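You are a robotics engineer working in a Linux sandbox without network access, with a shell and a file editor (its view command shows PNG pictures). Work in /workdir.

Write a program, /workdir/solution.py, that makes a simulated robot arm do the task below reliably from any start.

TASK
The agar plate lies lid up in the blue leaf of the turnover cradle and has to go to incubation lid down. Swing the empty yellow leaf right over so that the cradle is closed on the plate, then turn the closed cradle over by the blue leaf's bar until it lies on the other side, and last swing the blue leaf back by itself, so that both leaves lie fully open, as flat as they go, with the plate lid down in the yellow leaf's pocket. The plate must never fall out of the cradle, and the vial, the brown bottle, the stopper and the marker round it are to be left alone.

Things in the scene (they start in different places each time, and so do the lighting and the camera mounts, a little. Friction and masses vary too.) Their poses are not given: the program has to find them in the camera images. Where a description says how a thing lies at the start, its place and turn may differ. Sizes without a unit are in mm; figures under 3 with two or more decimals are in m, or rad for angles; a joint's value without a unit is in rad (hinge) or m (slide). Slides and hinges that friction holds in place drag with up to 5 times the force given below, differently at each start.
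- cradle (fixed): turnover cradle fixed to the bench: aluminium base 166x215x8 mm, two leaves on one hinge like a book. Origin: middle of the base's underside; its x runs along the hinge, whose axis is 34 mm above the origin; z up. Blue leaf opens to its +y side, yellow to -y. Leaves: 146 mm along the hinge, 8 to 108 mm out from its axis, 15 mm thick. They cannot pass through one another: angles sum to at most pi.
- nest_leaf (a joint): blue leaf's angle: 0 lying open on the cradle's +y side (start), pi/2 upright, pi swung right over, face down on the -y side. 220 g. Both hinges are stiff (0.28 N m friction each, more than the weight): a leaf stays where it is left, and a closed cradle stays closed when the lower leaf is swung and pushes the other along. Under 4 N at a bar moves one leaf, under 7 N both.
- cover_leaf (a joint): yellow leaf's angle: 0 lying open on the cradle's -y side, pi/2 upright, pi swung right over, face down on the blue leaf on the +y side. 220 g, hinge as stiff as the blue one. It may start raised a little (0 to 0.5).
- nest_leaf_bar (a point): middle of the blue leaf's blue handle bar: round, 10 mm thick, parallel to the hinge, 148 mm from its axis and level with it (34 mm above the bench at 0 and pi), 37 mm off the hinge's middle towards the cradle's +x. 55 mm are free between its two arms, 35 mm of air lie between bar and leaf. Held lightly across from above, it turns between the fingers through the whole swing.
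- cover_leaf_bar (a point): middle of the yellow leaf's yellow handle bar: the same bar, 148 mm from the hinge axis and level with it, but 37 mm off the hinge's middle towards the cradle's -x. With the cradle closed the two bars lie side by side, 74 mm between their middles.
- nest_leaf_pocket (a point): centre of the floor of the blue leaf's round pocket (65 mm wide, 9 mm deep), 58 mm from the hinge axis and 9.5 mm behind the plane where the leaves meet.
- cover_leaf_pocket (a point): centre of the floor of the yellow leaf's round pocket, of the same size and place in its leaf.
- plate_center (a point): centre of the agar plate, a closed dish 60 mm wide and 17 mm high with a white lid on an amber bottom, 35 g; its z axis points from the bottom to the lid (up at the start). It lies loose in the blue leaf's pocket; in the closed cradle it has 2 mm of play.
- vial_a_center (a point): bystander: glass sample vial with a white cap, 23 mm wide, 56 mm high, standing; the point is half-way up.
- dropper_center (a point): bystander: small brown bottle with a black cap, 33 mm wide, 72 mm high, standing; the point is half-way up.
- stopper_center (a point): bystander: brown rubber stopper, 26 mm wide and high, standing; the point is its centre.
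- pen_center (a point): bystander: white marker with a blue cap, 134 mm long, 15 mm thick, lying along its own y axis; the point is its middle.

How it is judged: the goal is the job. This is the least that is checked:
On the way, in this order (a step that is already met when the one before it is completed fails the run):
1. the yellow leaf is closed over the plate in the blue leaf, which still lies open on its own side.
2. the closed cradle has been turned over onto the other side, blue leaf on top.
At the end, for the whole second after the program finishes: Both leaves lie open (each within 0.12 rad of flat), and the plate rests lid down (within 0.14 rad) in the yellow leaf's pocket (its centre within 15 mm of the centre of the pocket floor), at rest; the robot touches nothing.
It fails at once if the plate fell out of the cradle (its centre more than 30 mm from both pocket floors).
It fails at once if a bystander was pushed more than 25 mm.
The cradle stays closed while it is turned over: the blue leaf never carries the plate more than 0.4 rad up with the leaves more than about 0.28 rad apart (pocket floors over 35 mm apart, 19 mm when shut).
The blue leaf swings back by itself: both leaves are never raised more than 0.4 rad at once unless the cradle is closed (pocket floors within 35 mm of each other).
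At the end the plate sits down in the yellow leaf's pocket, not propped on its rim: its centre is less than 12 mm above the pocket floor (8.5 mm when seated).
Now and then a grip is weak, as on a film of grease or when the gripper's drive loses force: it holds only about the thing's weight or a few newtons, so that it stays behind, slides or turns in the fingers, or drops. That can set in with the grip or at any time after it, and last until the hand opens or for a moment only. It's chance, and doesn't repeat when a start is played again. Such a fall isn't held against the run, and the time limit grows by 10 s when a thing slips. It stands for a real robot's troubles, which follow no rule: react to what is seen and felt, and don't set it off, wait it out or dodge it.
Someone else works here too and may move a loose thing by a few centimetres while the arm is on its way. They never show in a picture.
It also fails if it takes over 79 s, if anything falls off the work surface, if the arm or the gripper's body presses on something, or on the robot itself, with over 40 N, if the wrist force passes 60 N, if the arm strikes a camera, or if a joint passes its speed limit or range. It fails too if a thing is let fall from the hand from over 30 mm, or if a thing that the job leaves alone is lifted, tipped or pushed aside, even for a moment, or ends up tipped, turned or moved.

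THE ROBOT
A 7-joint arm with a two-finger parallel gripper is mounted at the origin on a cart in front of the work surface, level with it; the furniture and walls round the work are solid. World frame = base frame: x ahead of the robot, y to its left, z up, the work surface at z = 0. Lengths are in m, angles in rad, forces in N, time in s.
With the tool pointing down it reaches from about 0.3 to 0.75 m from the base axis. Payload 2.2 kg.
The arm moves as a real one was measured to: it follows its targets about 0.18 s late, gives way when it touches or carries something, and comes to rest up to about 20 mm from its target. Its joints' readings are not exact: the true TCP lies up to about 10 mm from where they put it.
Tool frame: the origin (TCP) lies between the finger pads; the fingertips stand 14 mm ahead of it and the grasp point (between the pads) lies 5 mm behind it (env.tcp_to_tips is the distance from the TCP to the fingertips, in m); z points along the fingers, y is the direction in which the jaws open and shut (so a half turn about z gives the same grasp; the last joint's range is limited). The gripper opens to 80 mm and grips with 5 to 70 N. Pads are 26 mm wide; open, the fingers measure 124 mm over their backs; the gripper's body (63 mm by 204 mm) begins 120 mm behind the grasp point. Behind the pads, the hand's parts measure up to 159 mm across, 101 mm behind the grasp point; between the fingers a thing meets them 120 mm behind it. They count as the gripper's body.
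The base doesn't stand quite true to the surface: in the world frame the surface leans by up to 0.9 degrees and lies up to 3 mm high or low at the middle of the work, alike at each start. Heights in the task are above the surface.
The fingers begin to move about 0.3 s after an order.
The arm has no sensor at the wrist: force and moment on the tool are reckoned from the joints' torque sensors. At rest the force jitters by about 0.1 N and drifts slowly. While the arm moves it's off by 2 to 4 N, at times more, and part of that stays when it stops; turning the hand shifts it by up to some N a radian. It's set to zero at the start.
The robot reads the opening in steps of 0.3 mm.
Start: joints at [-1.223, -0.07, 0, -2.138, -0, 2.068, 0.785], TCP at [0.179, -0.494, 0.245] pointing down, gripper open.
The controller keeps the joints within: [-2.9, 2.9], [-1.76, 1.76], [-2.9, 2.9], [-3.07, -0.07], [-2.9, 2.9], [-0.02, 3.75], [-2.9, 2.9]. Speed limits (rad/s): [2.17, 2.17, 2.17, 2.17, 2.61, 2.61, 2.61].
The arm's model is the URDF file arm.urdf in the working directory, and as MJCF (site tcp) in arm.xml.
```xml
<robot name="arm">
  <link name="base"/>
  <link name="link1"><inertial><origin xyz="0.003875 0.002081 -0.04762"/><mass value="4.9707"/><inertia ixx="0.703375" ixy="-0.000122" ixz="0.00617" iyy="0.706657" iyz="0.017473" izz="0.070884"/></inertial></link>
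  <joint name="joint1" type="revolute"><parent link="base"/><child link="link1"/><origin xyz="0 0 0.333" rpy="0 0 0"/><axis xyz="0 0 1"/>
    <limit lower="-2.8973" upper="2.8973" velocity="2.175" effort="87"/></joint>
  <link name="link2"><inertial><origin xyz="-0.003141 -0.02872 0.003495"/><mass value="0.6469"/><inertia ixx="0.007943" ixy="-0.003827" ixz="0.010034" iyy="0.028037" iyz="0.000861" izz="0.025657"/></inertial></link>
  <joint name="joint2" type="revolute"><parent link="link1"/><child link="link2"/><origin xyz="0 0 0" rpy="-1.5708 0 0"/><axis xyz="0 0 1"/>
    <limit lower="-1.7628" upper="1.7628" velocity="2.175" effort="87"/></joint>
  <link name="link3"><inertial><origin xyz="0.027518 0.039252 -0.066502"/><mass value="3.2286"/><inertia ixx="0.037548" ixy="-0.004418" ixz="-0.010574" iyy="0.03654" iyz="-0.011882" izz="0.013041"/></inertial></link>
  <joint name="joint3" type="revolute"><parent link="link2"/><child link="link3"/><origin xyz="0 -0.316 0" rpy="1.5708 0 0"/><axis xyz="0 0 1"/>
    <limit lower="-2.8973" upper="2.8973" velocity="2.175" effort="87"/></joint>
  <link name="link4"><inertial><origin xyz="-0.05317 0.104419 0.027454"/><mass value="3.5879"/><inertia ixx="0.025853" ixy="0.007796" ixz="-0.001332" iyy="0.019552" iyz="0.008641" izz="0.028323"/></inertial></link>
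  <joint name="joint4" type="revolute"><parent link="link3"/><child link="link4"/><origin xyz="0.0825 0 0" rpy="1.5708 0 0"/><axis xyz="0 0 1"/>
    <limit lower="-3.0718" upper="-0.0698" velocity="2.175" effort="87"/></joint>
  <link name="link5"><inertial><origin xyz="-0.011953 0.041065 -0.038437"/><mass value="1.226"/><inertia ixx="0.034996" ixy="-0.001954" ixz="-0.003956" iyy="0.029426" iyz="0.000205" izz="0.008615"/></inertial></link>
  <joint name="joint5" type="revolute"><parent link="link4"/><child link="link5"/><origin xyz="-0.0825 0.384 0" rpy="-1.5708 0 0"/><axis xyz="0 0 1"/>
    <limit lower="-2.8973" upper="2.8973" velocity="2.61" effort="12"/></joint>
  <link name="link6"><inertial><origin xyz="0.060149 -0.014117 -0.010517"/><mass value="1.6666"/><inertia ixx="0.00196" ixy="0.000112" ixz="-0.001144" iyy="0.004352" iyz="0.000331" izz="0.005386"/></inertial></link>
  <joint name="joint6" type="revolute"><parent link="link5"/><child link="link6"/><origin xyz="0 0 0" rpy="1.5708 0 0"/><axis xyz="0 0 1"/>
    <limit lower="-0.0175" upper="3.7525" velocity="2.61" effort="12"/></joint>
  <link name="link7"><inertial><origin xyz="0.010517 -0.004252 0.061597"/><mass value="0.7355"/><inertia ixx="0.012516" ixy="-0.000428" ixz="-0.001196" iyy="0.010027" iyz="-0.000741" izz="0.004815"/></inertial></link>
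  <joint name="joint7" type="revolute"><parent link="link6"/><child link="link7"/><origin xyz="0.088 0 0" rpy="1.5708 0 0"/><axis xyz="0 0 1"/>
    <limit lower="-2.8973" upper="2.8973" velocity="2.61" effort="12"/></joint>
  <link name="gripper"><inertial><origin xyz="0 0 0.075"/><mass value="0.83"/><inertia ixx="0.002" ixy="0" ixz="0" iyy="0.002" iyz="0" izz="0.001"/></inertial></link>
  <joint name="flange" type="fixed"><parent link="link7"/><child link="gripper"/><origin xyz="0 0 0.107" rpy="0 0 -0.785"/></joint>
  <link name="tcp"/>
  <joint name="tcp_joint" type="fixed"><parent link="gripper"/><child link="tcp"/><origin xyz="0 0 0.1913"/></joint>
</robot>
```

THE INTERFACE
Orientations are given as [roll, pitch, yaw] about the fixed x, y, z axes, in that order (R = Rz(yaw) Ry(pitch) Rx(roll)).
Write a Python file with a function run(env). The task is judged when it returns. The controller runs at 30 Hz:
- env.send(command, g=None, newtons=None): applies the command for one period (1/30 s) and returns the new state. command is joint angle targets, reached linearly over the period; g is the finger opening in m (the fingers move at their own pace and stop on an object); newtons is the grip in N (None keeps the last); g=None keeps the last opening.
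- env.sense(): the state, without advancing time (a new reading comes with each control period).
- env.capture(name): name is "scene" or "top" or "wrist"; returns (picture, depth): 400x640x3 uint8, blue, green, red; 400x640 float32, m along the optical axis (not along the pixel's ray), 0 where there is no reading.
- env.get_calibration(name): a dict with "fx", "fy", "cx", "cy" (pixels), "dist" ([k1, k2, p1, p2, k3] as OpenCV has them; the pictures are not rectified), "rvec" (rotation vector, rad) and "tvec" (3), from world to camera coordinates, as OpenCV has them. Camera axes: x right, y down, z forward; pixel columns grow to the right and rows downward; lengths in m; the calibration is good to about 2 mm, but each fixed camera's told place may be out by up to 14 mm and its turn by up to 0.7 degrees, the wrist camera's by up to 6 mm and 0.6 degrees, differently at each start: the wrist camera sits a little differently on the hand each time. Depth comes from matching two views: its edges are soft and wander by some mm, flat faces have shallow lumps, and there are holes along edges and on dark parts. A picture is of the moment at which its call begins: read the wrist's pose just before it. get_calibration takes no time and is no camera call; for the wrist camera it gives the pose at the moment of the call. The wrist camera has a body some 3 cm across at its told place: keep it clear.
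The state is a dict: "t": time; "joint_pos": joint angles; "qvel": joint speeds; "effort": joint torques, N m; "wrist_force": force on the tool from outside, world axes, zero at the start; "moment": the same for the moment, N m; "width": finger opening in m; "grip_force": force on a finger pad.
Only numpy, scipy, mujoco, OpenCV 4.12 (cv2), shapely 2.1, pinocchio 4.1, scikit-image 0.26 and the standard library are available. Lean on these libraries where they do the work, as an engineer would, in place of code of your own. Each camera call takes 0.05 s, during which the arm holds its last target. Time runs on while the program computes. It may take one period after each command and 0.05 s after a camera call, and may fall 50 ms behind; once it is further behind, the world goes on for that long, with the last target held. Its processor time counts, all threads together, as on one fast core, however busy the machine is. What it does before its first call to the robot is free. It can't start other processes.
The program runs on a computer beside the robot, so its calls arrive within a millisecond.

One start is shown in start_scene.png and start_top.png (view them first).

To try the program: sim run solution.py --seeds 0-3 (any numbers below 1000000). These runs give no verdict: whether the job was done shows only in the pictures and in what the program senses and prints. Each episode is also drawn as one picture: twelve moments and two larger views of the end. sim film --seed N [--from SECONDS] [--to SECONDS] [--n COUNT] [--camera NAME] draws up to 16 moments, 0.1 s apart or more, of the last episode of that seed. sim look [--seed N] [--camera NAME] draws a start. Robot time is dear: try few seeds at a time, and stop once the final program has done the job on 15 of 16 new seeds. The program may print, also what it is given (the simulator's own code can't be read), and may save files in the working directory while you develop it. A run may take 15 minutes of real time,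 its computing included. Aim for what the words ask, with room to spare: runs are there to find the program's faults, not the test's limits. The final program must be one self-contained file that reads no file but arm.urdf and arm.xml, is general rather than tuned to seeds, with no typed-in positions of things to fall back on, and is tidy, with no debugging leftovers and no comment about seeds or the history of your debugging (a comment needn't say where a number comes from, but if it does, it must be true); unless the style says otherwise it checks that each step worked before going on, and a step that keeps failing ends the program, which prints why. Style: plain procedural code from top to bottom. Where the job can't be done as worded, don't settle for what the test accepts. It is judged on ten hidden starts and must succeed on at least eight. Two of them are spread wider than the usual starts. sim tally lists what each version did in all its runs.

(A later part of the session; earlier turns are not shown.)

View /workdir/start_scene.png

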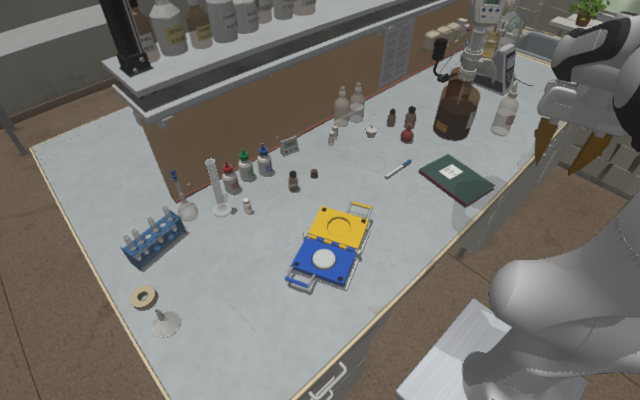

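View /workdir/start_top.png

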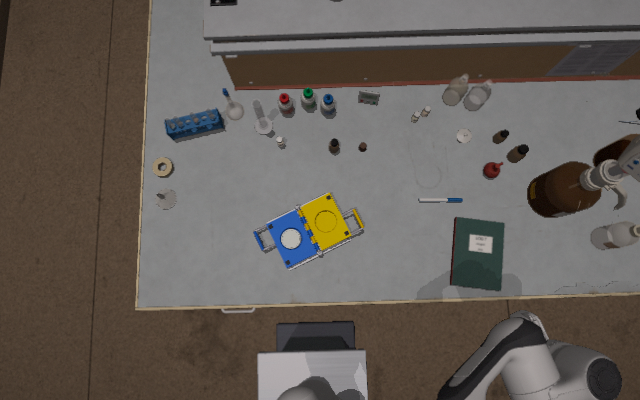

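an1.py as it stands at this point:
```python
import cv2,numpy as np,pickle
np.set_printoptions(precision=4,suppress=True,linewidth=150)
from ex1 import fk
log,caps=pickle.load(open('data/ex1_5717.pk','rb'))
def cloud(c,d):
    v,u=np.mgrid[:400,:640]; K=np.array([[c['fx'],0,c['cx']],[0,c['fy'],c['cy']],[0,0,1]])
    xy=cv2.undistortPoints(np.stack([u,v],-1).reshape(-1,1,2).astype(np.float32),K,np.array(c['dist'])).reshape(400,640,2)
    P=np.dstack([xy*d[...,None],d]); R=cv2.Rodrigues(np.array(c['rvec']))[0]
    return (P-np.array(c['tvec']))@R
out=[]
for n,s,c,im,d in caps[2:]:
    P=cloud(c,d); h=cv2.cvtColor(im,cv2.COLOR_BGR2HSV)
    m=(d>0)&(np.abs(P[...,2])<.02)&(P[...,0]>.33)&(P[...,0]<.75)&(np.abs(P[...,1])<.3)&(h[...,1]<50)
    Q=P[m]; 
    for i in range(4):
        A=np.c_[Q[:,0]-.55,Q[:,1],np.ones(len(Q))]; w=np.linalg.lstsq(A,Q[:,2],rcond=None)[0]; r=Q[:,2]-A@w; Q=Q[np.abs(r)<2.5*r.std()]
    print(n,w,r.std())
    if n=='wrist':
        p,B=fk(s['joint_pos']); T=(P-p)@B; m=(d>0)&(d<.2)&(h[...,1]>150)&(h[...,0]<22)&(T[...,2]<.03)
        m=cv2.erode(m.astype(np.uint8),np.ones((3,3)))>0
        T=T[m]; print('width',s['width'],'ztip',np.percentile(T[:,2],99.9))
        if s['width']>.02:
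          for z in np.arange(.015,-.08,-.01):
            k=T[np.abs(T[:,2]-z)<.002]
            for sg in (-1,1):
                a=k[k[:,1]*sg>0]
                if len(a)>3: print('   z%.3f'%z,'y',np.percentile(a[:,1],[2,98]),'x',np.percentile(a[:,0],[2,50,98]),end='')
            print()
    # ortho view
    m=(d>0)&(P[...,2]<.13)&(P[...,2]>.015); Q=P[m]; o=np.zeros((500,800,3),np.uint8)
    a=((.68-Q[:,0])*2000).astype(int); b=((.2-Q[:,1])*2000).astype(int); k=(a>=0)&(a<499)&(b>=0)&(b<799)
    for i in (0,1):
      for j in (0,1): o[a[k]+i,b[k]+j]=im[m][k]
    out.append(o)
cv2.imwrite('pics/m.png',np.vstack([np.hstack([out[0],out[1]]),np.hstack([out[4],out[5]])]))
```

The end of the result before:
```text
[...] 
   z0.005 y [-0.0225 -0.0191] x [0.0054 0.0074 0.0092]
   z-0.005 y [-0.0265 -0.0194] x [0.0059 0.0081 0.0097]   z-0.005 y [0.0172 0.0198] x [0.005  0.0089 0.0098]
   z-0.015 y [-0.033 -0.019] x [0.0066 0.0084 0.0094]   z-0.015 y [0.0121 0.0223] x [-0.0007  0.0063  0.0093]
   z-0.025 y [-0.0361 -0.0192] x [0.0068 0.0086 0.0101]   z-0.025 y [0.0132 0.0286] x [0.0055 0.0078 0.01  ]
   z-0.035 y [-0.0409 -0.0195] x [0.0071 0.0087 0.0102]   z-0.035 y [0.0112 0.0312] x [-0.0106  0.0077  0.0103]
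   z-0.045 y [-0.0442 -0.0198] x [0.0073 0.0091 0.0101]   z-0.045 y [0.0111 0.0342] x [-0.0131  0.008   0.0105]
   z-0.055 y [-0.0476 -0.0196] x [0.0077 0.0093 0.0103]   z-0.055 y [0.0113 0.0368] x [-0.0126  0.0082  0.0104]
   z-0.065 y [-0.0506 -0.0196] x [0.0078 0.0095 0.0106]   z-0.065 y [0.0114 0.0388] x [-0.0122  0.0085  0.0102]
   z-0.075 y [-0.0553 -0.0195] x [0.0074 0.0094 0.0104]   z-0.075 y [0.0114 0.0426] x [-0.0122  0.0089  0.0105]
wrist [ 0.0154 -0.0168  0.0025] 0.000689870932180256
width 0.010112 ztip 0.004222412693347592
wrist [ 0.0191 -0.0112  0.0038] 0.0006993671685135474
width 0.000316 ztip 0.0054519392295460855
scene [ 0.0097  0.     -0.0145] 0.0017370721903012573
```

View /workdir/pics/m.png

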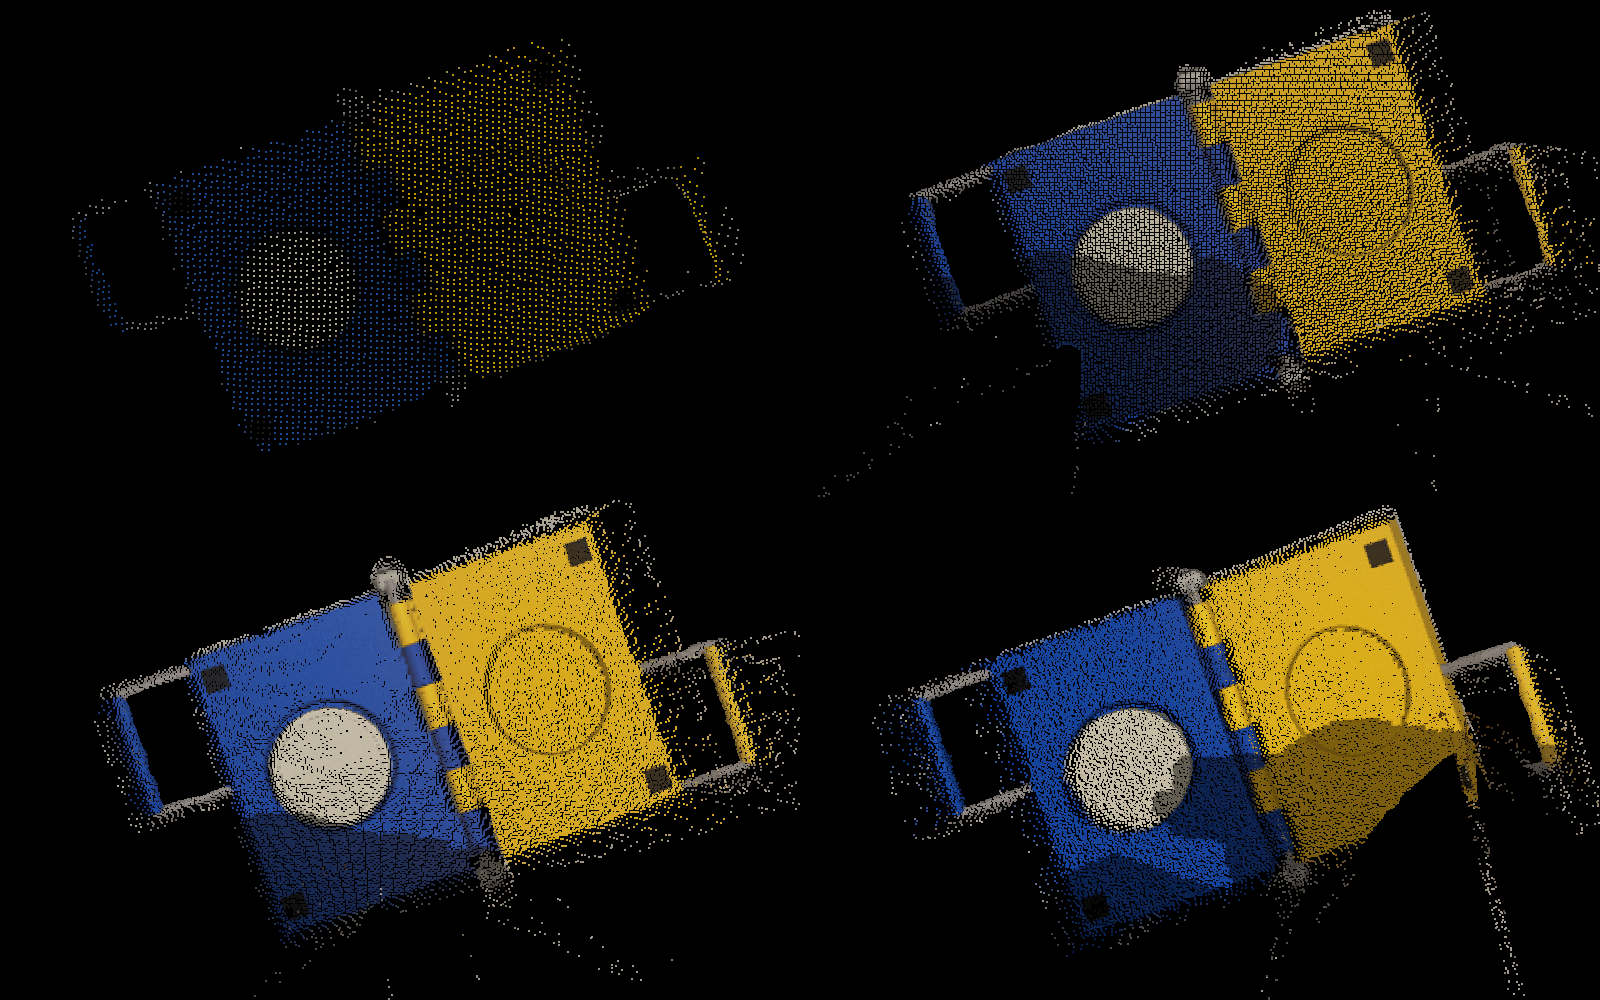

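```bash
cd /workdir; cat > an2.py <<'E'
exec(open('an1.py').read().split('out=[]')[0])
n,s,c,im,d=caps[3]
a=cv2.resize(im[205:275,260:460],None,fx=6,fy=6,interpolation=cv2.INTER_NEAREST)
b=cv2.resize(cv2.applyColorMap(np.clip((d[205:275,260:460]-.14)/.1*255,0,255).astype(np.uint8),cv2.COLORMAP_JET),None,fx=6,fy=6,interpolation=cv2.INTER_NEAREST)
h=cv2.cvtColor(im,cv2.COLOR_BGR2HSV); print(h[240,280],h[240,430],h[150,380],h[180,280],h[225,320],h[380,20])
o=np.zeros((500,1200),np.float32)
for n,s,c,im,d in (caps[0],caps[2]):
    P=cloud(c,d)[d>0]; i=((1.2-P[:,0])*500).astype(int); j=((1.2-P[:,1])*500).astype(int); k=(i>=0)&(i<500)&(j>=0)&(j<1200)
    np.maximum.at(o,(i[k],j[k]),P[k,2]+.02)
o=cv2.dilate(o,np.ones((2,2)))
for x in np.arange(.7,1.0,.02): print('%.2f'%x, np.array([o[int((1.2-x)*500)-5:int((1.2-x)*500)+5,int((1.2-y)*500)-25:int((1.2-y)*500)+25].max()-.02 for y in np.arange(.5,-.61,-.1)]).round(2))
cv2.imwrite('pics/m.png',np.vstack([a,b,cv2.applyColorMap(np.clip(o/.6*255,0,255).astype(np.uint8),cv2.COLORMAP_JET)]))
C=np.array([l[0] for l in log]);Q=np.array([l[1]['joint_pos'] for l in log]);T=np.array([l[1]['t'] for l in log])
for i in range(0,130,5): print('%.2f'%T[i],C[i]-Q[i],log[i][1]['qvel'][[0,6]],log[i][1]['wrist_force'].round(1))
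print([round(l[1]['width'],4) for l in log[120:150]])
E
python3 an2.py
```

View /workdir/pics/m.png

```text
[ 15 213  60] [ 16 162  66] [ 22 217 201] [111 198 143] [113 164  76] [  8 103  37]
0.70 [ 0.02  0.02  0.    0.   -0.    0.    0.02  0.07 -0.    0.01  0.    0.08]
0.72 [0.02 0.01 0.   0.   0.   0.03 0.03 0.07 0.   0.   0.   0.09]
0.74 [0.01 0.01 0.01 0.   0.05 0.02 0.02 0.06 0.01 0.   0.   0.06]
0.76 [0.   0.01 0.01 0.   0.05 0.04 0.01 0.05 0.   0.   0.04 0.07]
0.78 [0.   0.   0.   0.   0.04 0.04 0.   0.02 0.   0.01 0.04 0.06]
0.80 [0.03 0.07 0.   0.   0.   0.02 0.   0.01 0.   0.   0.04 0.05]
0.82 [0.04 0.1  0.06 0.17 0.18 0.01 0.   0.   0.05 0.   0.02 0.02]
0.84 [0.05 0.1  0.1  0.18 0.18 0.   0.   0.   0.05 0.03 0.01 0.  ]
0.86 [0.02 0.1  0.1  0.17 0.18 0.1  0.1  0.   0.05 0.06 0.11 0.  ]
0.88 [0.02 0.08 0.12 0.18 0.18 0.1  0.1  0.   0.01 0.1  0.16 0.1 ]
0.90 [0.   0.06 0.13 0.4  0.34 0.4  0.41 0.05 0.   0.16 0.16 0.13]
0.92 [0.   0.05 0.11 0.41 0.41 0.41 0.41 0.41 0.41 0.41 0.41 0.41]
0.94 [0.   0.03 0.07 0.41 0.41 0.41 0.41 0.41 0.41 0.41 0.41 0.41]
0.96 [0.   0.01 0.04 0.41 0.41 0.41 0.41 0.41 0.41 0.41 0.41 0.41]
0.98 [0.   0.01 0.37 0.41 0.41 0.41 0.41 0.41 0.41 0.41 0.41 0.37]
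1.00 [0.   0.   0.33 0.41 0.41 0.41 0.49 0.41 0.41 0.41 0.41 0.36]
0.18 [ 0.  0.  0.  0.  0.  0. -0.] [0.0003 0.0002] [-0.   0.1  0. ]
0.35 [ 0.0033 -0.0009  0.      0.0006 -0.     -0.0003 -0.    ] [0.0002 0.0005] [0.7 1.1 0.5]
0.52 [ 0.0179 -0.0019 -0.0001  0.0035 -0.     -0.0017 -0.0001] [ 0.0172 -0.0007] [-0.9  1.   0.8]
0.68 [ 0.0398  0.0005 -0.0002  0.0097  0.     -0.0049 -0.0002] [ 0.1267 -0.    ] [-0.4  0.6 -0.4]
0.85 [ 0.0617  0.0054 -0.0004  0.02   -0.     -0.01   -0.0005] [ 0.2593 -0.0005] [-0.8 -0.5  1.2]
1.02 [ 0.0831  0.0122 -0.0009  0.0334 -0.     -0.0171 -0.0008] [ 0.3887 -0.0004] [-0.6 -0.9  0.2]
1.18 [ 0.1028  0.0183 -0.0016  0.0435 -0.     -0.0261 -0.0012] [ 0.5116 -0.0012] [-0.9  1.5  0.4]
1.35 [ 0.1188  0.021  -0.0023  0.0498 -0.     -0.0365 -0.0018] [ 0.6189 -0.0009] [-0.5  0.2 -0.5]
1.52 [ 0.1297  0.0212 -0.0031  0.0537 -0.     -0.0444 -0.0023] [ 0.7017 -0.001 ] [1.  0.4 0.1]
1.68 [ 0.1345  0.0207 -0.0039  0.0545 -0.     -0.0461 -0.0029] [ 0.7503 -0.0011] [ 0.7  1.1 -0.8]
1.85 [ 0.1329  0.0201 -0.0046  0.0539 -0.     -0.0461 -0.0034] [ 0.7623 -0.0006] [2.1 2.3 0. ]
2.02 [ 0.125   0.0193 -0.0052  0.0524 -0.     -0.0454 -0.004 ] [ 0.7371 -0.0006] [ 1.3  3.2 -1.4]
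2.18 [ 0.1116  0.0182 -0.0056  0.0502 -0.     -0.0441 -0.0045] [ 0.6762 -0.0001] [ 1.5  2.8 -0.5]
2.35 [ 0.0936  0.017  -0.0058  0.0472 -0.     -0.0423 -0.0048] [ 0.5845 -0.0001] [ 3.9  4.5 -1. ]
2.52 [ 0.0726  0.0156 -0.0058  0.0437 -0.     -0.0401 -0.0051] [0.4686 0.0002] [2.2 4.3 0.5]
2.68 [ 0.0508  0.014  -0.0058  0.0398 -0.     -0.0377 -0.0054] [ 0.3386 -0.0005] [ 1.9  4.5 -0.5]
2.85 [ 0.0308  0.0124 -0.0058  0.0359 -0.     -0.0354 -0.0055] [ 0.208  -0.0003] [2.  4.6 0.6]
3.02 [ 0.0154  0.0108 -0.0058  0.0325 -0.     -0.0335 -0.0055] [ 0.0944 -0.0005] [2.3 5.1 1.1]
3.18 [ 0.0079  0.0096 -0.0058  0.0303 -0.     -0.0324 -0.0055] [ 0.0153 -0.0001] [ 2.   5.7 -0.1]
3.35 [ 0.0075  0.009  -0.0058  0.0297 -0.     -0.0321 -0.0055] [-0.0001  0.0004] [1.7 4.8 0.2]
3.52 [ 0.0075  0.0089 -0.0058  0.0295 -0.     -0.0321 -0.0055] [-0.0003 -0.0003] [1.9 5.5 0.2]
3.68 [ 0.0075  0.0089 -0.0058  0.0295 -0.     -0.0321 -0.0055] [-0.0003  0.0002] [ 2.1  5.6 -0. ]
3.85 [ 0.0075  0.0089 -0.0058  0.0295 -0.     -0.0321 -0.0055] [-0.0004 -0.0001] [ 1.9  6.1 -0.3]
4.02 [ 0.0075  0.0089 -0.0058  0.0295 -0.     -0.0321 -0.0055] [-0.0003  0.0002] [ 1.8  6.  -0.1]
4.33 [ 0.0075  0.0089 -0.0058  0.0295 -0.     -0.032  -0.0055] [0.0002 0.0003] [ 1.8  6.2 -0.4]
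4.50 [ 0.0075  0.0074 -0.0058  0.0236 -0.     -0.0276 -0.0055] [-0.0002 -0.0003] [ 1.8  6.1 -0.2]
[0.0806, 0.0806, 0.0806, 0.0806, 0.0806, 0.0806, 0.0806, 0.0806, 0.0806, 0.0793, 0.0771, 0.0743, 0.0711, 0.0679, 0.0648, 0.0616, 0.0581, 0.055, 0.0515, 0.048, 0.0449, 0.0414, 0.0382, 0.0348, 0.0325, 0.0313, 0.0307, 0.0303, 0.03, 0.03]
```

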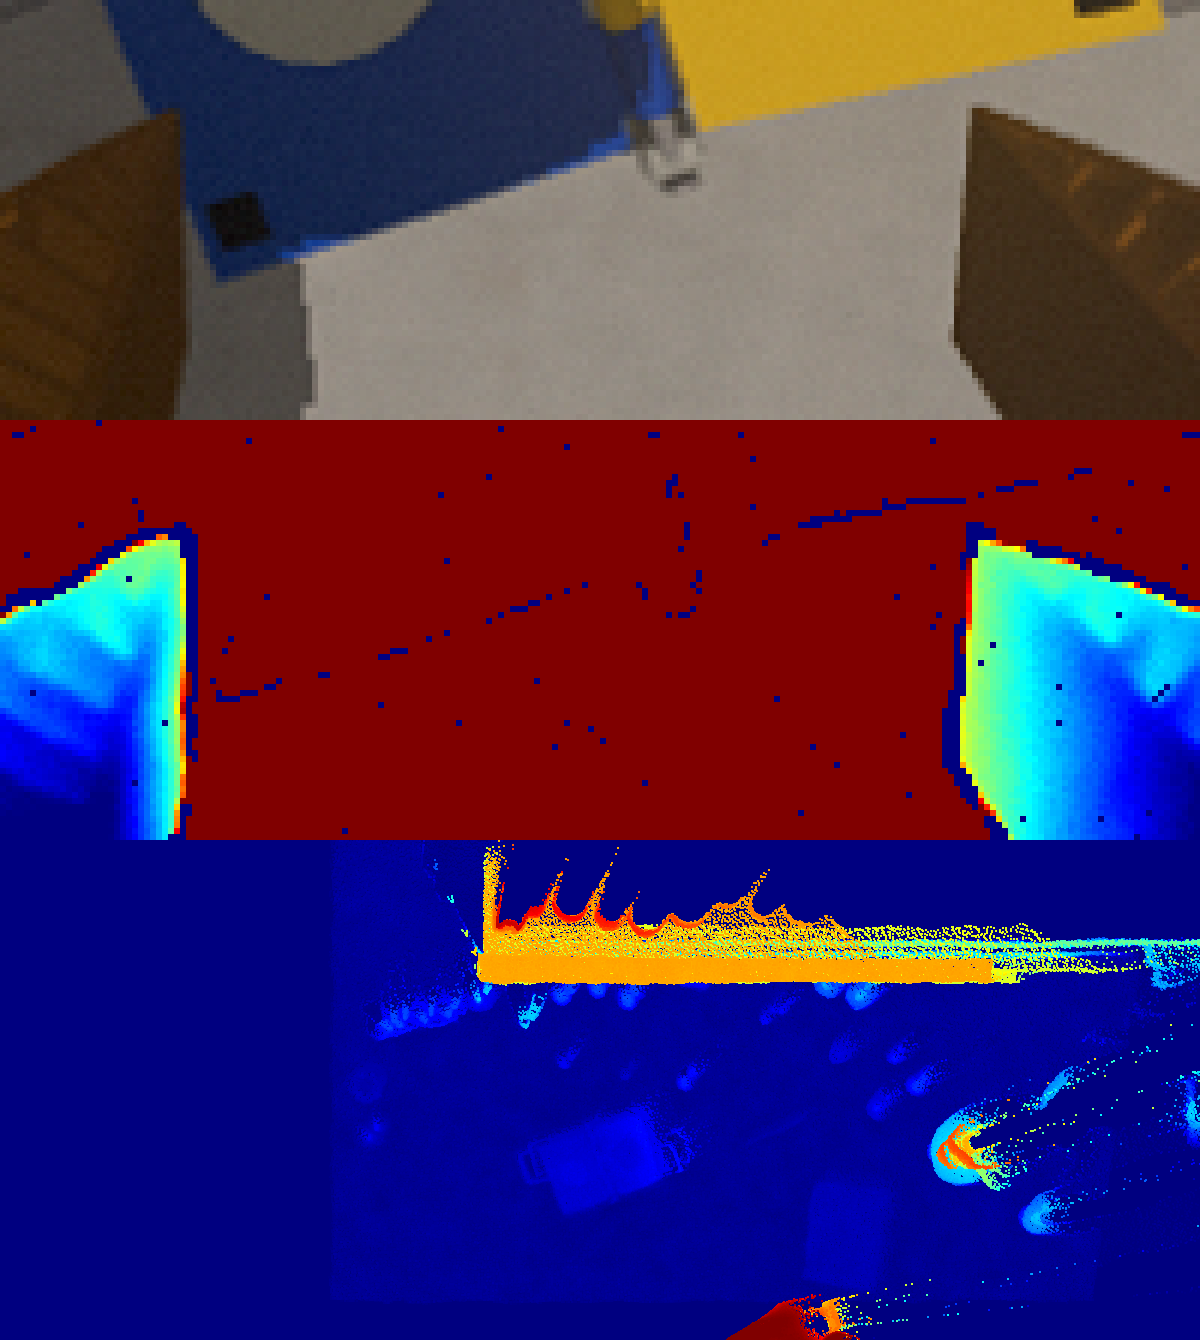

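```bash
cd /workdir; cat > solution.py <<'E'
"""Turn an agar plate over in the two-leaf turnover cradle.

The hinge frame has its origin in the middle of the hinge axis, x along the axis and z up.
A leaf's bearing is its angle about that axis: 0 lying on the blue (+y) side, pi lying on the
yellow (-y) side. The hand points down throughout and holds a bar across, so that the bar turns
between the pads.
"""
from collections import deque
from types import SimpleNamespace

import cv2
import mujoco
import numpy as np
from scipy.spatial.transform import Rotation

DT = 1 / 30
LAG_PERIODS = 5

# Cradle (m).
HINGE_HEIGHT = 0.034
LEAF_WIDTH = 0.146
LEAF_REACH = 0.108
LEAF_THICKNESS = 0.015
BAR_REACH = 0.148
BAR_RADIUS = 0.005
POCKET_REACH = 0.058
BAR_X = {"blue": 0.037, "yellow": -0.037}
FACING = {"blue": 1, "yellow": -1}      # the way a leaf's pocket faces, as a sign of the bearing
HUES = {"blue": (98, 128), "yellow": (17, 40)}

# Hand (m, N).
PAD_HALF_WIDTH = 0.013
TCP_BELOW_BAR = 0.007
OPENING = 0.030
GRIP = 35
HOVER = 0.055

# Swing (rad, rad/s, N).
SWING_SPEED = 0.65
LANDING_SPEED = 0.16
SEATING_FORCE = 7
MAX_FORCE = 48
FLAT = 0.05
TRIES = 5

MODEL = mujoco.MjModel.from_xml_path("arm.xml")
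DATA = mujoco.MjData(MODEL)


class Failure(Exception):
    """A step cannot be done; the message says why."""


# ---------------------------------------------------------------- kinematics and free motion

def tool_pose(q):
    DATA.qpos[:] = q
    mujoco.mj_kinematics(MODEL, DATA)
    return DATA.site_xpos[0].copy(), Rotation.from_matrix(DATA.site_xmat[0].reshape(3, 3))


def pose_error(pos, rot, q):
    """Shift and turn (world axes) from the tool's pose at q to the given pose."""
    now_pos, now_rot = tool_pose(q)
    return np.r_[pos - now_pos, (rot * now_rot.inv()).as_rotvec()]


def solve_ik(pos, rot, q):
    """Joint angles near q for a tool pose. The third joint is left where it is."""
    jac = np.zeros((6, 7))
    for _ in range(8):
        error = pose_error(pos, rot, q)
        if np.abs(error).max() < 1e-4:
            break
        mujoco.mj_comPos(MODEL, DATA)
        mujoco.mj_jacSite(MODEL, DATA, jac[:3], jac[3:], 0)
        jac[:, 2] = 0
        q = q + jac.T @ np.linalg.solve(jac @ jac.T + 1e-4 * np.eye(6), error)
        q = np.clip(q, MODEL.jnt_range[:, 0] + 0.05, MODEL.jnt_range[:, 1] - 0.05)
    return q


def send_pose(env, arm, pos, rot, offset):
    """Command a tool pose, shifted and turned by offset, for one period."""
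    q = solve_ik(pos + offset[:3], Rotation.from_rotvec(offset[3:]) * rot, arm.q)
    step = q - arm.q
    arm.q = arm.q + step * min(1, 1.5 * DT / max(np.abs(step).max(), 1e-9))
    return env.send(arm.q)


def track(env, arm, pos, rot):
    """One period of free motion; feedback takes out the arm's friction and sag."""
    error = pose_error(*arm.trail[0], env.sense()["joint_pos"])
    arm.trim = np.clip(arm.trim + 2.5 * DT * error, -arm.trim_limit, arm.trim_limit)
    arm.trail.append((pos, rot))
    return send_pose(env, arm, pos, rot, arm.trim + 0.6 * error)


def restart_from_here(env, arm):
    """Make the tool's present place the target, so that the arm stops pushing."""
    pos = tool_pose(env.sense()["joint_pos"])[0]
    arm.trail.extend([(pos, arm.trail[-1][1])] * LAG_PERIODS)
    arm.trim[:3] = 0


def move(env, arm, pos, rot=None, speed=0.2, guard=20):
    """Move in a straight line. Returns False if the hand met something on the way."""
    start_pos, start_rot = arm.trail[-1]
    turn = np.zeros(3) if rot is None else (rot * start_rot.inv()).as_rotvec()
    seconds = max(0.25 + np.linalg.norm(pos - start_pos) / speed, np.linalg.norm(turn) / 0.7)
    start_force = env.sense()["wrist_force"]
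    for s in np.linspace(0, 1, int(seconds / DT) + 1)[1:]:
        s = s * s * (3 - 2 * s)
        state = track(env, arm, start_pos + s * (pos - start_pos),
                      Rotation.from_rotvec(s * turn) * start_rot)
        if np.linalg.norm(state["wrist_force"] - start_force) > guard:
            restart_from_here(env, arm)
            return False
    return True


def settle(env, arm, tolerance=0.002):
    """Stay on the last target until the tool rests near it, for a second at most."""
    for _ in range(30):
        state = track(env, arm, *arm.trail[-1])
        miss = np.linalg.norm(pose_error(*arm.trail[-1], state["joint_pos"])[:3])
        if miss < tolerance and np.abs(state["qvel"]).max() < 0.04:
            break


def travel(env, arm, pos, rot=None, speed=0.2):
    if not move(env, arm, pos, rot, speed):
        raise Failure("the hand met something where the way should be free")


def set_fingers(env, arm, opening):
    """Open or close the fingers with the arm held still, and wait until they have stopped."""
    widths = [env.send(arm.q, g=opening, newtons=GRIP)["width"]]
    while len(widths) < 15 or (len(widths) < 60 and np.ptp(widths[-4:]) > 0.0007):
        widths.append(env.send(arm.q)["width"])
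    return widths[-1]


# ---------------------------------------------------------------- seeing

def take_view(env, name, shift=np.zeros(3)):
    """A picture with every pixel's ray and point in the world; shift corrects the camera's place."""
    cal = env.get_calibration(name)
    picture, depth = env.capture(name)
    if name not in RAYS:
        matrix = np.array([[cal["fx"], 0, cal["cx"]], [0, cal["fy"], cal["cy"]], [0, 0, 1]])
        pixels = np.indices(depth.shape, np.float32)[::-1].reshape(2, -1).T
        flat = cv2.undistortPoints(pixels[:, None], matrix, np.asarray(cal["dist"]))
        RAYS[name] = np.dstack([flat.reshape(*depth.shape, 2), np.ones_like(depth)])
    to_camera = cv2.Rodrigues(np.asarray(cal["rvec"], float))[0]
    eye = shift - to_camera.T @ cal["tvec"]
    rays = cv2.transform(RAYS[name], to_camera.T)
    return SimpleNamespace(hsv=cv2.cvtColor(picture, cv2.COLOR_BGR2HSV), depth=depth, eye=eye,
                           rays=rays, points=eye.astype(np.float32) + rays * depth[..., None])


RAYS = {}


def wrist_view(env, arm):
    rot = tool_pose(env.sense()["joint_pos"])[1]
    return take_view(env, "wrist", rot.apply(arm.camera_shift))


def colour_mask(view, leaf):
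    low, high = HUES[leaf]
    return cv2.inRange(view.hsv, (low, 100, 30), (high, 255, 255)) > 0


def blobs(mask, least):
    """The connected parts of a mask with at least so many pixels, largest first."""
    _, labels, stats, _ = cv2.connectedComponentsWithStats(mask.astype(np.uint8))
    areas = stats[1:, cv2.CC_STAT_AREA]
    return [labels == k + 1 for k in np.argsort(-areas) if areas[k] >= least]


def pointing_down(across):
    """The tool's turn for pointing down with the jaws opening along the given direction."""
    yaw = np.arctan(-across[0] / across[1])
    return Rotation.from_euler("xyz", [np.pi, 0, yaw])


def spot_cradle(env):
    """Rough middle of the cradle and its +y direction, from the top camera."""
    view = take_view(env, "top")
    low = (view.depth > 0) & (np.abs(view.points[..., 2] - 0.05) < 0.06)
    centres = {leaf: [view.points[blob].mean(0) for blob in blobs(colour_mask(view, leaf) & low, 400)]
               for leaf in HUES}
    pairs = [(abs(np.linalg.norm(blue - yellow) - 2 * POCKET_REACH), blue, yellow)
             for blue in centres["blue"] for yellow in centres["yellow"]]
    misfit, blue, yellow = min(pairs, key=lambda pair: pair[0], default=(1, None, None))
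    if misfit > 0.04:
        raise Failure("the top camera shows no blue and yellow leaf side by side")
    across = (blue - yellow) * [1, 1, 0]
    return np.r_[(blue + yellow)[:2] / 2, HINGE_HEIGHT], across / np.linalg.norm(across)


def measure_camera_shift(env):
    """The error in the wrist camera's told place (tool axes), from the open fingers' tips."""
    state = env.sense()
    pos, rot = tool_pose(state["joint_pos"])
    view = take_view(env, "wrist")
    near = cv2.dilate(((view.depth > 0) & (view.depth < 0.22)).astype(np.uint8), np.ones((9, 9))) > 0
    fingers = blobs(near & (cv2.inRange(view.hsv, (5, 115, 0), (25, 255, 255)) > 0), 3000)
    if len(fingers) != 2:
        return np.zeros(3)
    tips = []
    for finger in fingers:
        rays = rot.inv().apply(view.rays[finger][:40])
        tips.append(rays / rays[:, 2:])
    left, right = sorted(tips, key=lambda slopes: slopes[0, 1])
    left = np.array([left[:, 0].max(), left[:, 1].max(), 1])
    right = np.array([right[:, 0].max(), right[:, 1].min(), 1])
    seen = rot.inv().apply(view.eye - pos) + (left + right) / 2 * state["width"] / (right[1] - left[1])
    shift = np.array([PAD_HALF_WIDTH, 0, env.tcp_to_tips]) - seen
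    return shift if np.linalg.norm(shift) < 0.012 else np.zeros(3)


def fit_bench(view, middle):
    """A point of the bench round the cradle, and the bench's normal."""
    points = view.points[::5, ::5][view.depth[::5, ::5] > 0].astype(float)
    points = points[(np.linalg.norm(points[:, :2] - middle[:2], axis=1) < 0.25)]
    centre, normal = np.array([0, 0, np.median(points[:, 2])]), np.array([0, 0, 1.0])
    for band in (0.012, 0.004, 0.002):
        inliers = points[np.abs((points - centre) @ normal) < band]
        centre = inliers.mean(0)
        normal = np.linalg.eigh(np.cov(inliers.T))[1][:, 0]
    return centre, normal * np.sign(normal[2])


def locate_cradle(view, middle, across):
    """The hinge frame, from the outline of the open blue leaf; None if that has the wrong size."""
    bench, up = fit_bench(view, middle)
    origin = middle + up * (HINGE_HEIGHT - (middle - bench) @ up)
    x_axis = np.cross(across, up)
    x_axis /= np.linalg.norm(x_axis)
    axes = np.column_stack([x_axis, np.cross(up, x_axis), up])
    for blob in blobs(colour_mask(view, "blue"), 3000):
        rays = view.rays[blob]
        on_face = view.eye + rays * ((origin - view.eye) @ up / (rays @ up))[:, None]
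        flat = (on_face - origin) @ axes[:, :2]
        yaw = np.radians((cv2.minAreaRect(flat.astype(np.float32))[2] + 45) % 90 - 45)
        turned = axes @ Rotation.from_euler("z", yaw).as_matrix()
        low, high = np.percentile((on_face - origin) @ turned[:, :2], [0.3, 99.7], axis=0)
        shift = np.array([(low[0] + high[0]) / 2, high[1] - LEAF_REACH, 0])
        if abs(high[0] - low[0] - LEAF_WIDTH) < 0.008 and np.linalg.norm(shift) < 0.05:
            return SimpleNamespace(origin=origin + turned @ shift, axes=turned,
                                   grasp=pointing_down(turned[:, 1]))
    return None


def leaf_bearing(view, cradle, leaf):
    """The bearing at which a leaf and its bar fit the points of their colour; None if unseen."""
    fingers = cv2.dilate((cv2.inRange(view.hsv, (5, 115, 0), (16, 255, 255))), np.ones((3, 3))) > 0
    points = (view.points[colour_mask(view, leaf) & (view.depth > 0.19) & ~fingers] - cradle.origin) @ cradle.axes
    radius = np.hypot(points[:, 1], points[:, 2])
    points = points[(np.abs(points[:, 0]) < LEAF_WIDTH / 2) & (radius > 0.04) & (radius < BAR_REACH + 0.01)]
    points = points[::len(points) // 600 + 1]
    points = np.vstack([points, (view.eye - cradle.origin) @ cradle.axes])
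    bearings = np.arange(-0.1, np.pi + 0.1, 0.008)
    cos, sin = np.cos(bearings)[:, None], np.sin(bearings)[:, None]
    out = points[:, 1] * cos + points[:, 2] * sin
    front = (points[:, 2] * cos - points[:, 1] * sin) * FACING[leaf]
    seen_face = np.where(front[:, -1:] > -LEAF_THICKNESS / 2, 0, -LEAF_THICKNESS)
    to_face = np.hypot(front - seen_face, out - np.clip(out, 0, LEAF_REACH))
    to_edge = np.hypot(front - np.clip(front, -LEAF_THICKNESS, 0), out - LEAF_REACH)
    to_bar = np.abs(np.hypot(front, out - BAR_REACH) - BAR_RADIUS + 0.002)
    fit = np.exp(-0.5 * (np.minimum(np.minimum(to_face, to_edge), to_bar) / 0.003) ** 2).sum(1)
    return bearings[fit.argmax()] if fit.max() > 40 else None


# ---------------------------------------------------------------- working the leaves

def tcp_at_bar(cradle, leaf, bearing, above=0.0):
    local = [BAR_X[leaf], BAR_REACH * np.cos(bearing), BAR_REACH * np.sin(bearing) - TCP_BELOW_BAR + above]
    return cradle.origin + cradle.axes @ local


def lookout(middle, rot, height):
    """The TCP's place for the wrist camera to see the whole cradle past the fingers."""
    return middle + rot.apply([-0.06, 0, -height])


def grasp_bar(env, arm, cradle, leaf, bearing):
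    """Come down over a bar and close on it. Returns whether the bar is between the pads."""
    travel(env, arm, tcp_at_bar(cradle, leaf, bearing, 0.035), cradle.grasp)
    settle(env, arm, 0.003)
    if not move(env, arm, tcp_at_bar(cradle, leaf, bearing), speed=0.06, guard=10):
        return False
    settle(env, arm)
    arm.idle_force = np.mean([env.send(arm.q)["wrist_force"] for _ in range(2)], axis=0)
    return abs(set_fingers(env, arm, 0) - 2 * BAR_RADIUS) < 0.004


def swing(env, arm, cradle, leaf, goal):
    """Carry the held bar round the hinge until it comes to its stop. Returns how the swing ended."""
    centre = cradle.origin - cradle.axes[:, 2] * TCP_BELOW_BAR
    way = 1 if goal > np.pi / 2 else -1
    state = env.sense()
    aim, speed, give, drags = None, 0.0, 0.0, []
    for _ in range(int(16 / DT)):
        pos = tool_pose(state["joint_pos"])[0]
        _, y, z = (pos - centre) @ cradle.axes
        bearing = np.pi / 2 - np.arctan2(y, z)
        left = (goal - bearing) * way
        outward = cradle.axes @ [0, np.cos(bearing), np.sin(bearing)]
        onward = way * np.cross(cradle.axes[:, 0], outward)
        force = state["wrist_force"] - arm.idle_force
        drag = -force @ onward

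        if abs(state["width"] - 2 * BAR_RADIUS) > 0.005 or abs(np.hypot(y, z) - BAR_REACH) > 0.02:
            return "the bar slipped"
        if np.linalg.norm(state["wrist_force"]) > MAX_FORCE:
            return "the leaf is blocked"
        if left > 0.12:
            drags.append(drag)
        elif left < -0.07 or drag > np.median(drags[-20:] or [20]) + SEATING_FORCE:
            return "the hand came to a stop"

        speed = min(speed + 1.2 * DT, SWING_SPEED, max(LANDING_SPEED, 1.3 * left))
        aim = (bearing if aim is None else aim) + way * speed * DT
        give = np.clip(give + 0.0012 * DT * (force @ outward), -0.02, 0.02)
        target = tcp_at_bar(cradle, leaf, bearing)
        error = pose_error(target, cradle.grasp, state["joint_pos"])
        arm.trim[3:] = np.clip(arm.trim[3:] + 2.5 * DT * error[3:], -0.3, 0.3)
        arm.trim[:3] = cradle.axes[:, 0] * np.clip((arm.trim[:3] + 1.0 * DT * error[:3]) @ cradle.axes[:, 0], -0.02, 0.02)
        lead = onward * way * (aim - bearing) * BAR_REACH + outward * give
        state = send_pose(env, arm, target + lead, cradle.grasp, arm.trim)
    return "the leaf moved too slowly"


def let_go(env, arm):
    """Stop pushing, open the fingers and rise clear of the bar."""
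    restart_from_here(env, arm)
    pos, rot = arm.trail[-1]
    arm.trim[:] = 0
    for _ in range(5):
        send_pose(env, arm, pos, rot, arm.trim)
    set_fingers(env, arm, OPENING)
    restart_from_here(env, arm)
    travel(env, arm, arm.trail[-1][0] + [0, 0, HOVER], speed=0.12)
    settle(env, arm, 0.01)


def swing_leaf(env, arm, cradle, leaf, bearing, goal):
    """Bring a leaf from a bearing to the goal, taking its bar anew until it is seen to be there."""
    for _ in range(TRIES):
        held = grasp_bar(env, arm, cradle, leaf, bearing)
        outcome = swing(env, arm, cradle, leaf, goal) if held else "the bar was not caught"
        let_go(env, arm)
        bearing = leaf_bearing(wrist_view(env, arm), cradle, leaf)
        if bearing is None:
            raise Failure(f"the {leaf} leaf is not to be seen")
        print(f"{env.sense()['t']:.1f} s, {leaf} leaf: {outcome}, {abs(goal - bearing):.2f} rad from its goal", bearing)
        if abs(goal - bearing) < FLAT:
            return
        travel(env, arm, arm.trail[-1][0] * [1, 1, 0] + [0, 0, max(arm.trail[-1][0][2], tcp_at_bar(cradle, leaf, bearing, 0.04)[2])])
    raise Failure(f"the {leaf} leaf did not get to its goal in {TRIES} tries")


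def turn_plate_over(env):
    q = np.array(env.sense()["joint_pos"])
    arm = SimpleNamespace(q=q, trail=deque([tool_pose(q)] * LAG_PERIODS, LAG_PERIODS), trim=np.zeros(6),
                          trim_limit=np.array([0.025] * 3 + [0.1] * 3), camera_shift=np.zeros(3))

    middle, across = spot_cradle(env)
    rot = pointing_down(across)
    travel(env, arm, lookout(middle, rot, 0.19), rot, speed=0.25)
    settle(env, arm, 0.005)
    arm.camera_shift = measure_camera_shift(env)
    view = wrist_view(env, arm)
    cradle = locate_cradle(view, middle, across)
    if cradle is None:
        raise Failure("the wrist camera does not show the open blue leaf")
    bearing = leaf_bearing(view, cradle, "yellow")
    print(arm.camera_shift, cradle.origin, cradle.axes[:, 0], cradle.axes[:, 2], bearing, leaf_bearing(view, cradle, "blue"))
    env.cradle = cradle
    env.send(arm.q, g=OPENING)

    swing_leaf(env, arm, cradle, "yellow", bearing, 0)
    swing_leaf(env, arm, cradle, "blue", 0, np.pi)
    swing_leaf(env, arm, cradle, "blue", np.pi, 0)

    travel(env, arm, lookout(cradle.origin, cradle.grasp, 0.19))
    settle(env, arm, 0.005)
    view = wrist_view(env, arm)
    print(leaf_bearing(view, cradle, "blue"), leaf_bearing(view, cradle, "yellow"))


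def run(env):
    try:
        turn_plate_over(env)
    except Failure as why:
        print(f"Stopped: {why}.")
E
cat > devtail.py <<'E'

import pickle as _pk, traceback as _tb, sys as _sys
_run = run
class _Env:
    def __init__(s, env): s.e=env; s.log=[]; s.caps=[]; s.tcp_to_tips=env.tcp_to_tips; s.cradle=None
    def send(s,c,g=None,newtons=None):
        r=s.e.send(c,g=g,newtons=newtons); s.log.append((np.array(c),g,r,_sys._getframe(2).f_code.co_name)); return r
    def sense(s): return s.e.sense()
    def get_calibration(s,n): return s.e.get_calibration(n)
    def capture(s,n):
        st=s.e.sense(); c=s.e.get_calibration(n); im,d=s.e.capture(n); s.caps.append((n,st,c,im,d)); return im,d
def run(env):
    np.set_printoptions(precision=4,suppress=True)
    e=_Env(env); lc=globals()['locate_cradle']
    def keep(*a):
        e.cradle=lc(*a); return e.cradle
    globals()['locate_cradle']=keep
    try: _run(e)
    except Exception: print(_tb.format_exc())
    finally:
        globals()['locate_cradle']=lc
        tag='%d'%(e.caps[0][2]['fx']*1000)
        _pk.dump((e.log,e.caps,e.cradle),open(f'data/r{tag}.pk','wb')); print('log',tag)
E
cat > dev.sh <<'E'
cat solution.py devtail.py > dev.py; sim run dev.py --seeds $1
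E
sh dev.sh 1
```

```text
seed 1: ran (4.95 s)
  peaks (forces smoothed over 0.04 s; joint_speed as a share of its limit): {'wrist_N': 1.2, 'joint_speed': 0.37}
  printed:
    Stopped: the wrist camera does not show the open blue leaf.
    log 456582
seed 1 drawn, picture: /workdir/pics/film_2_1.png
1 run
```

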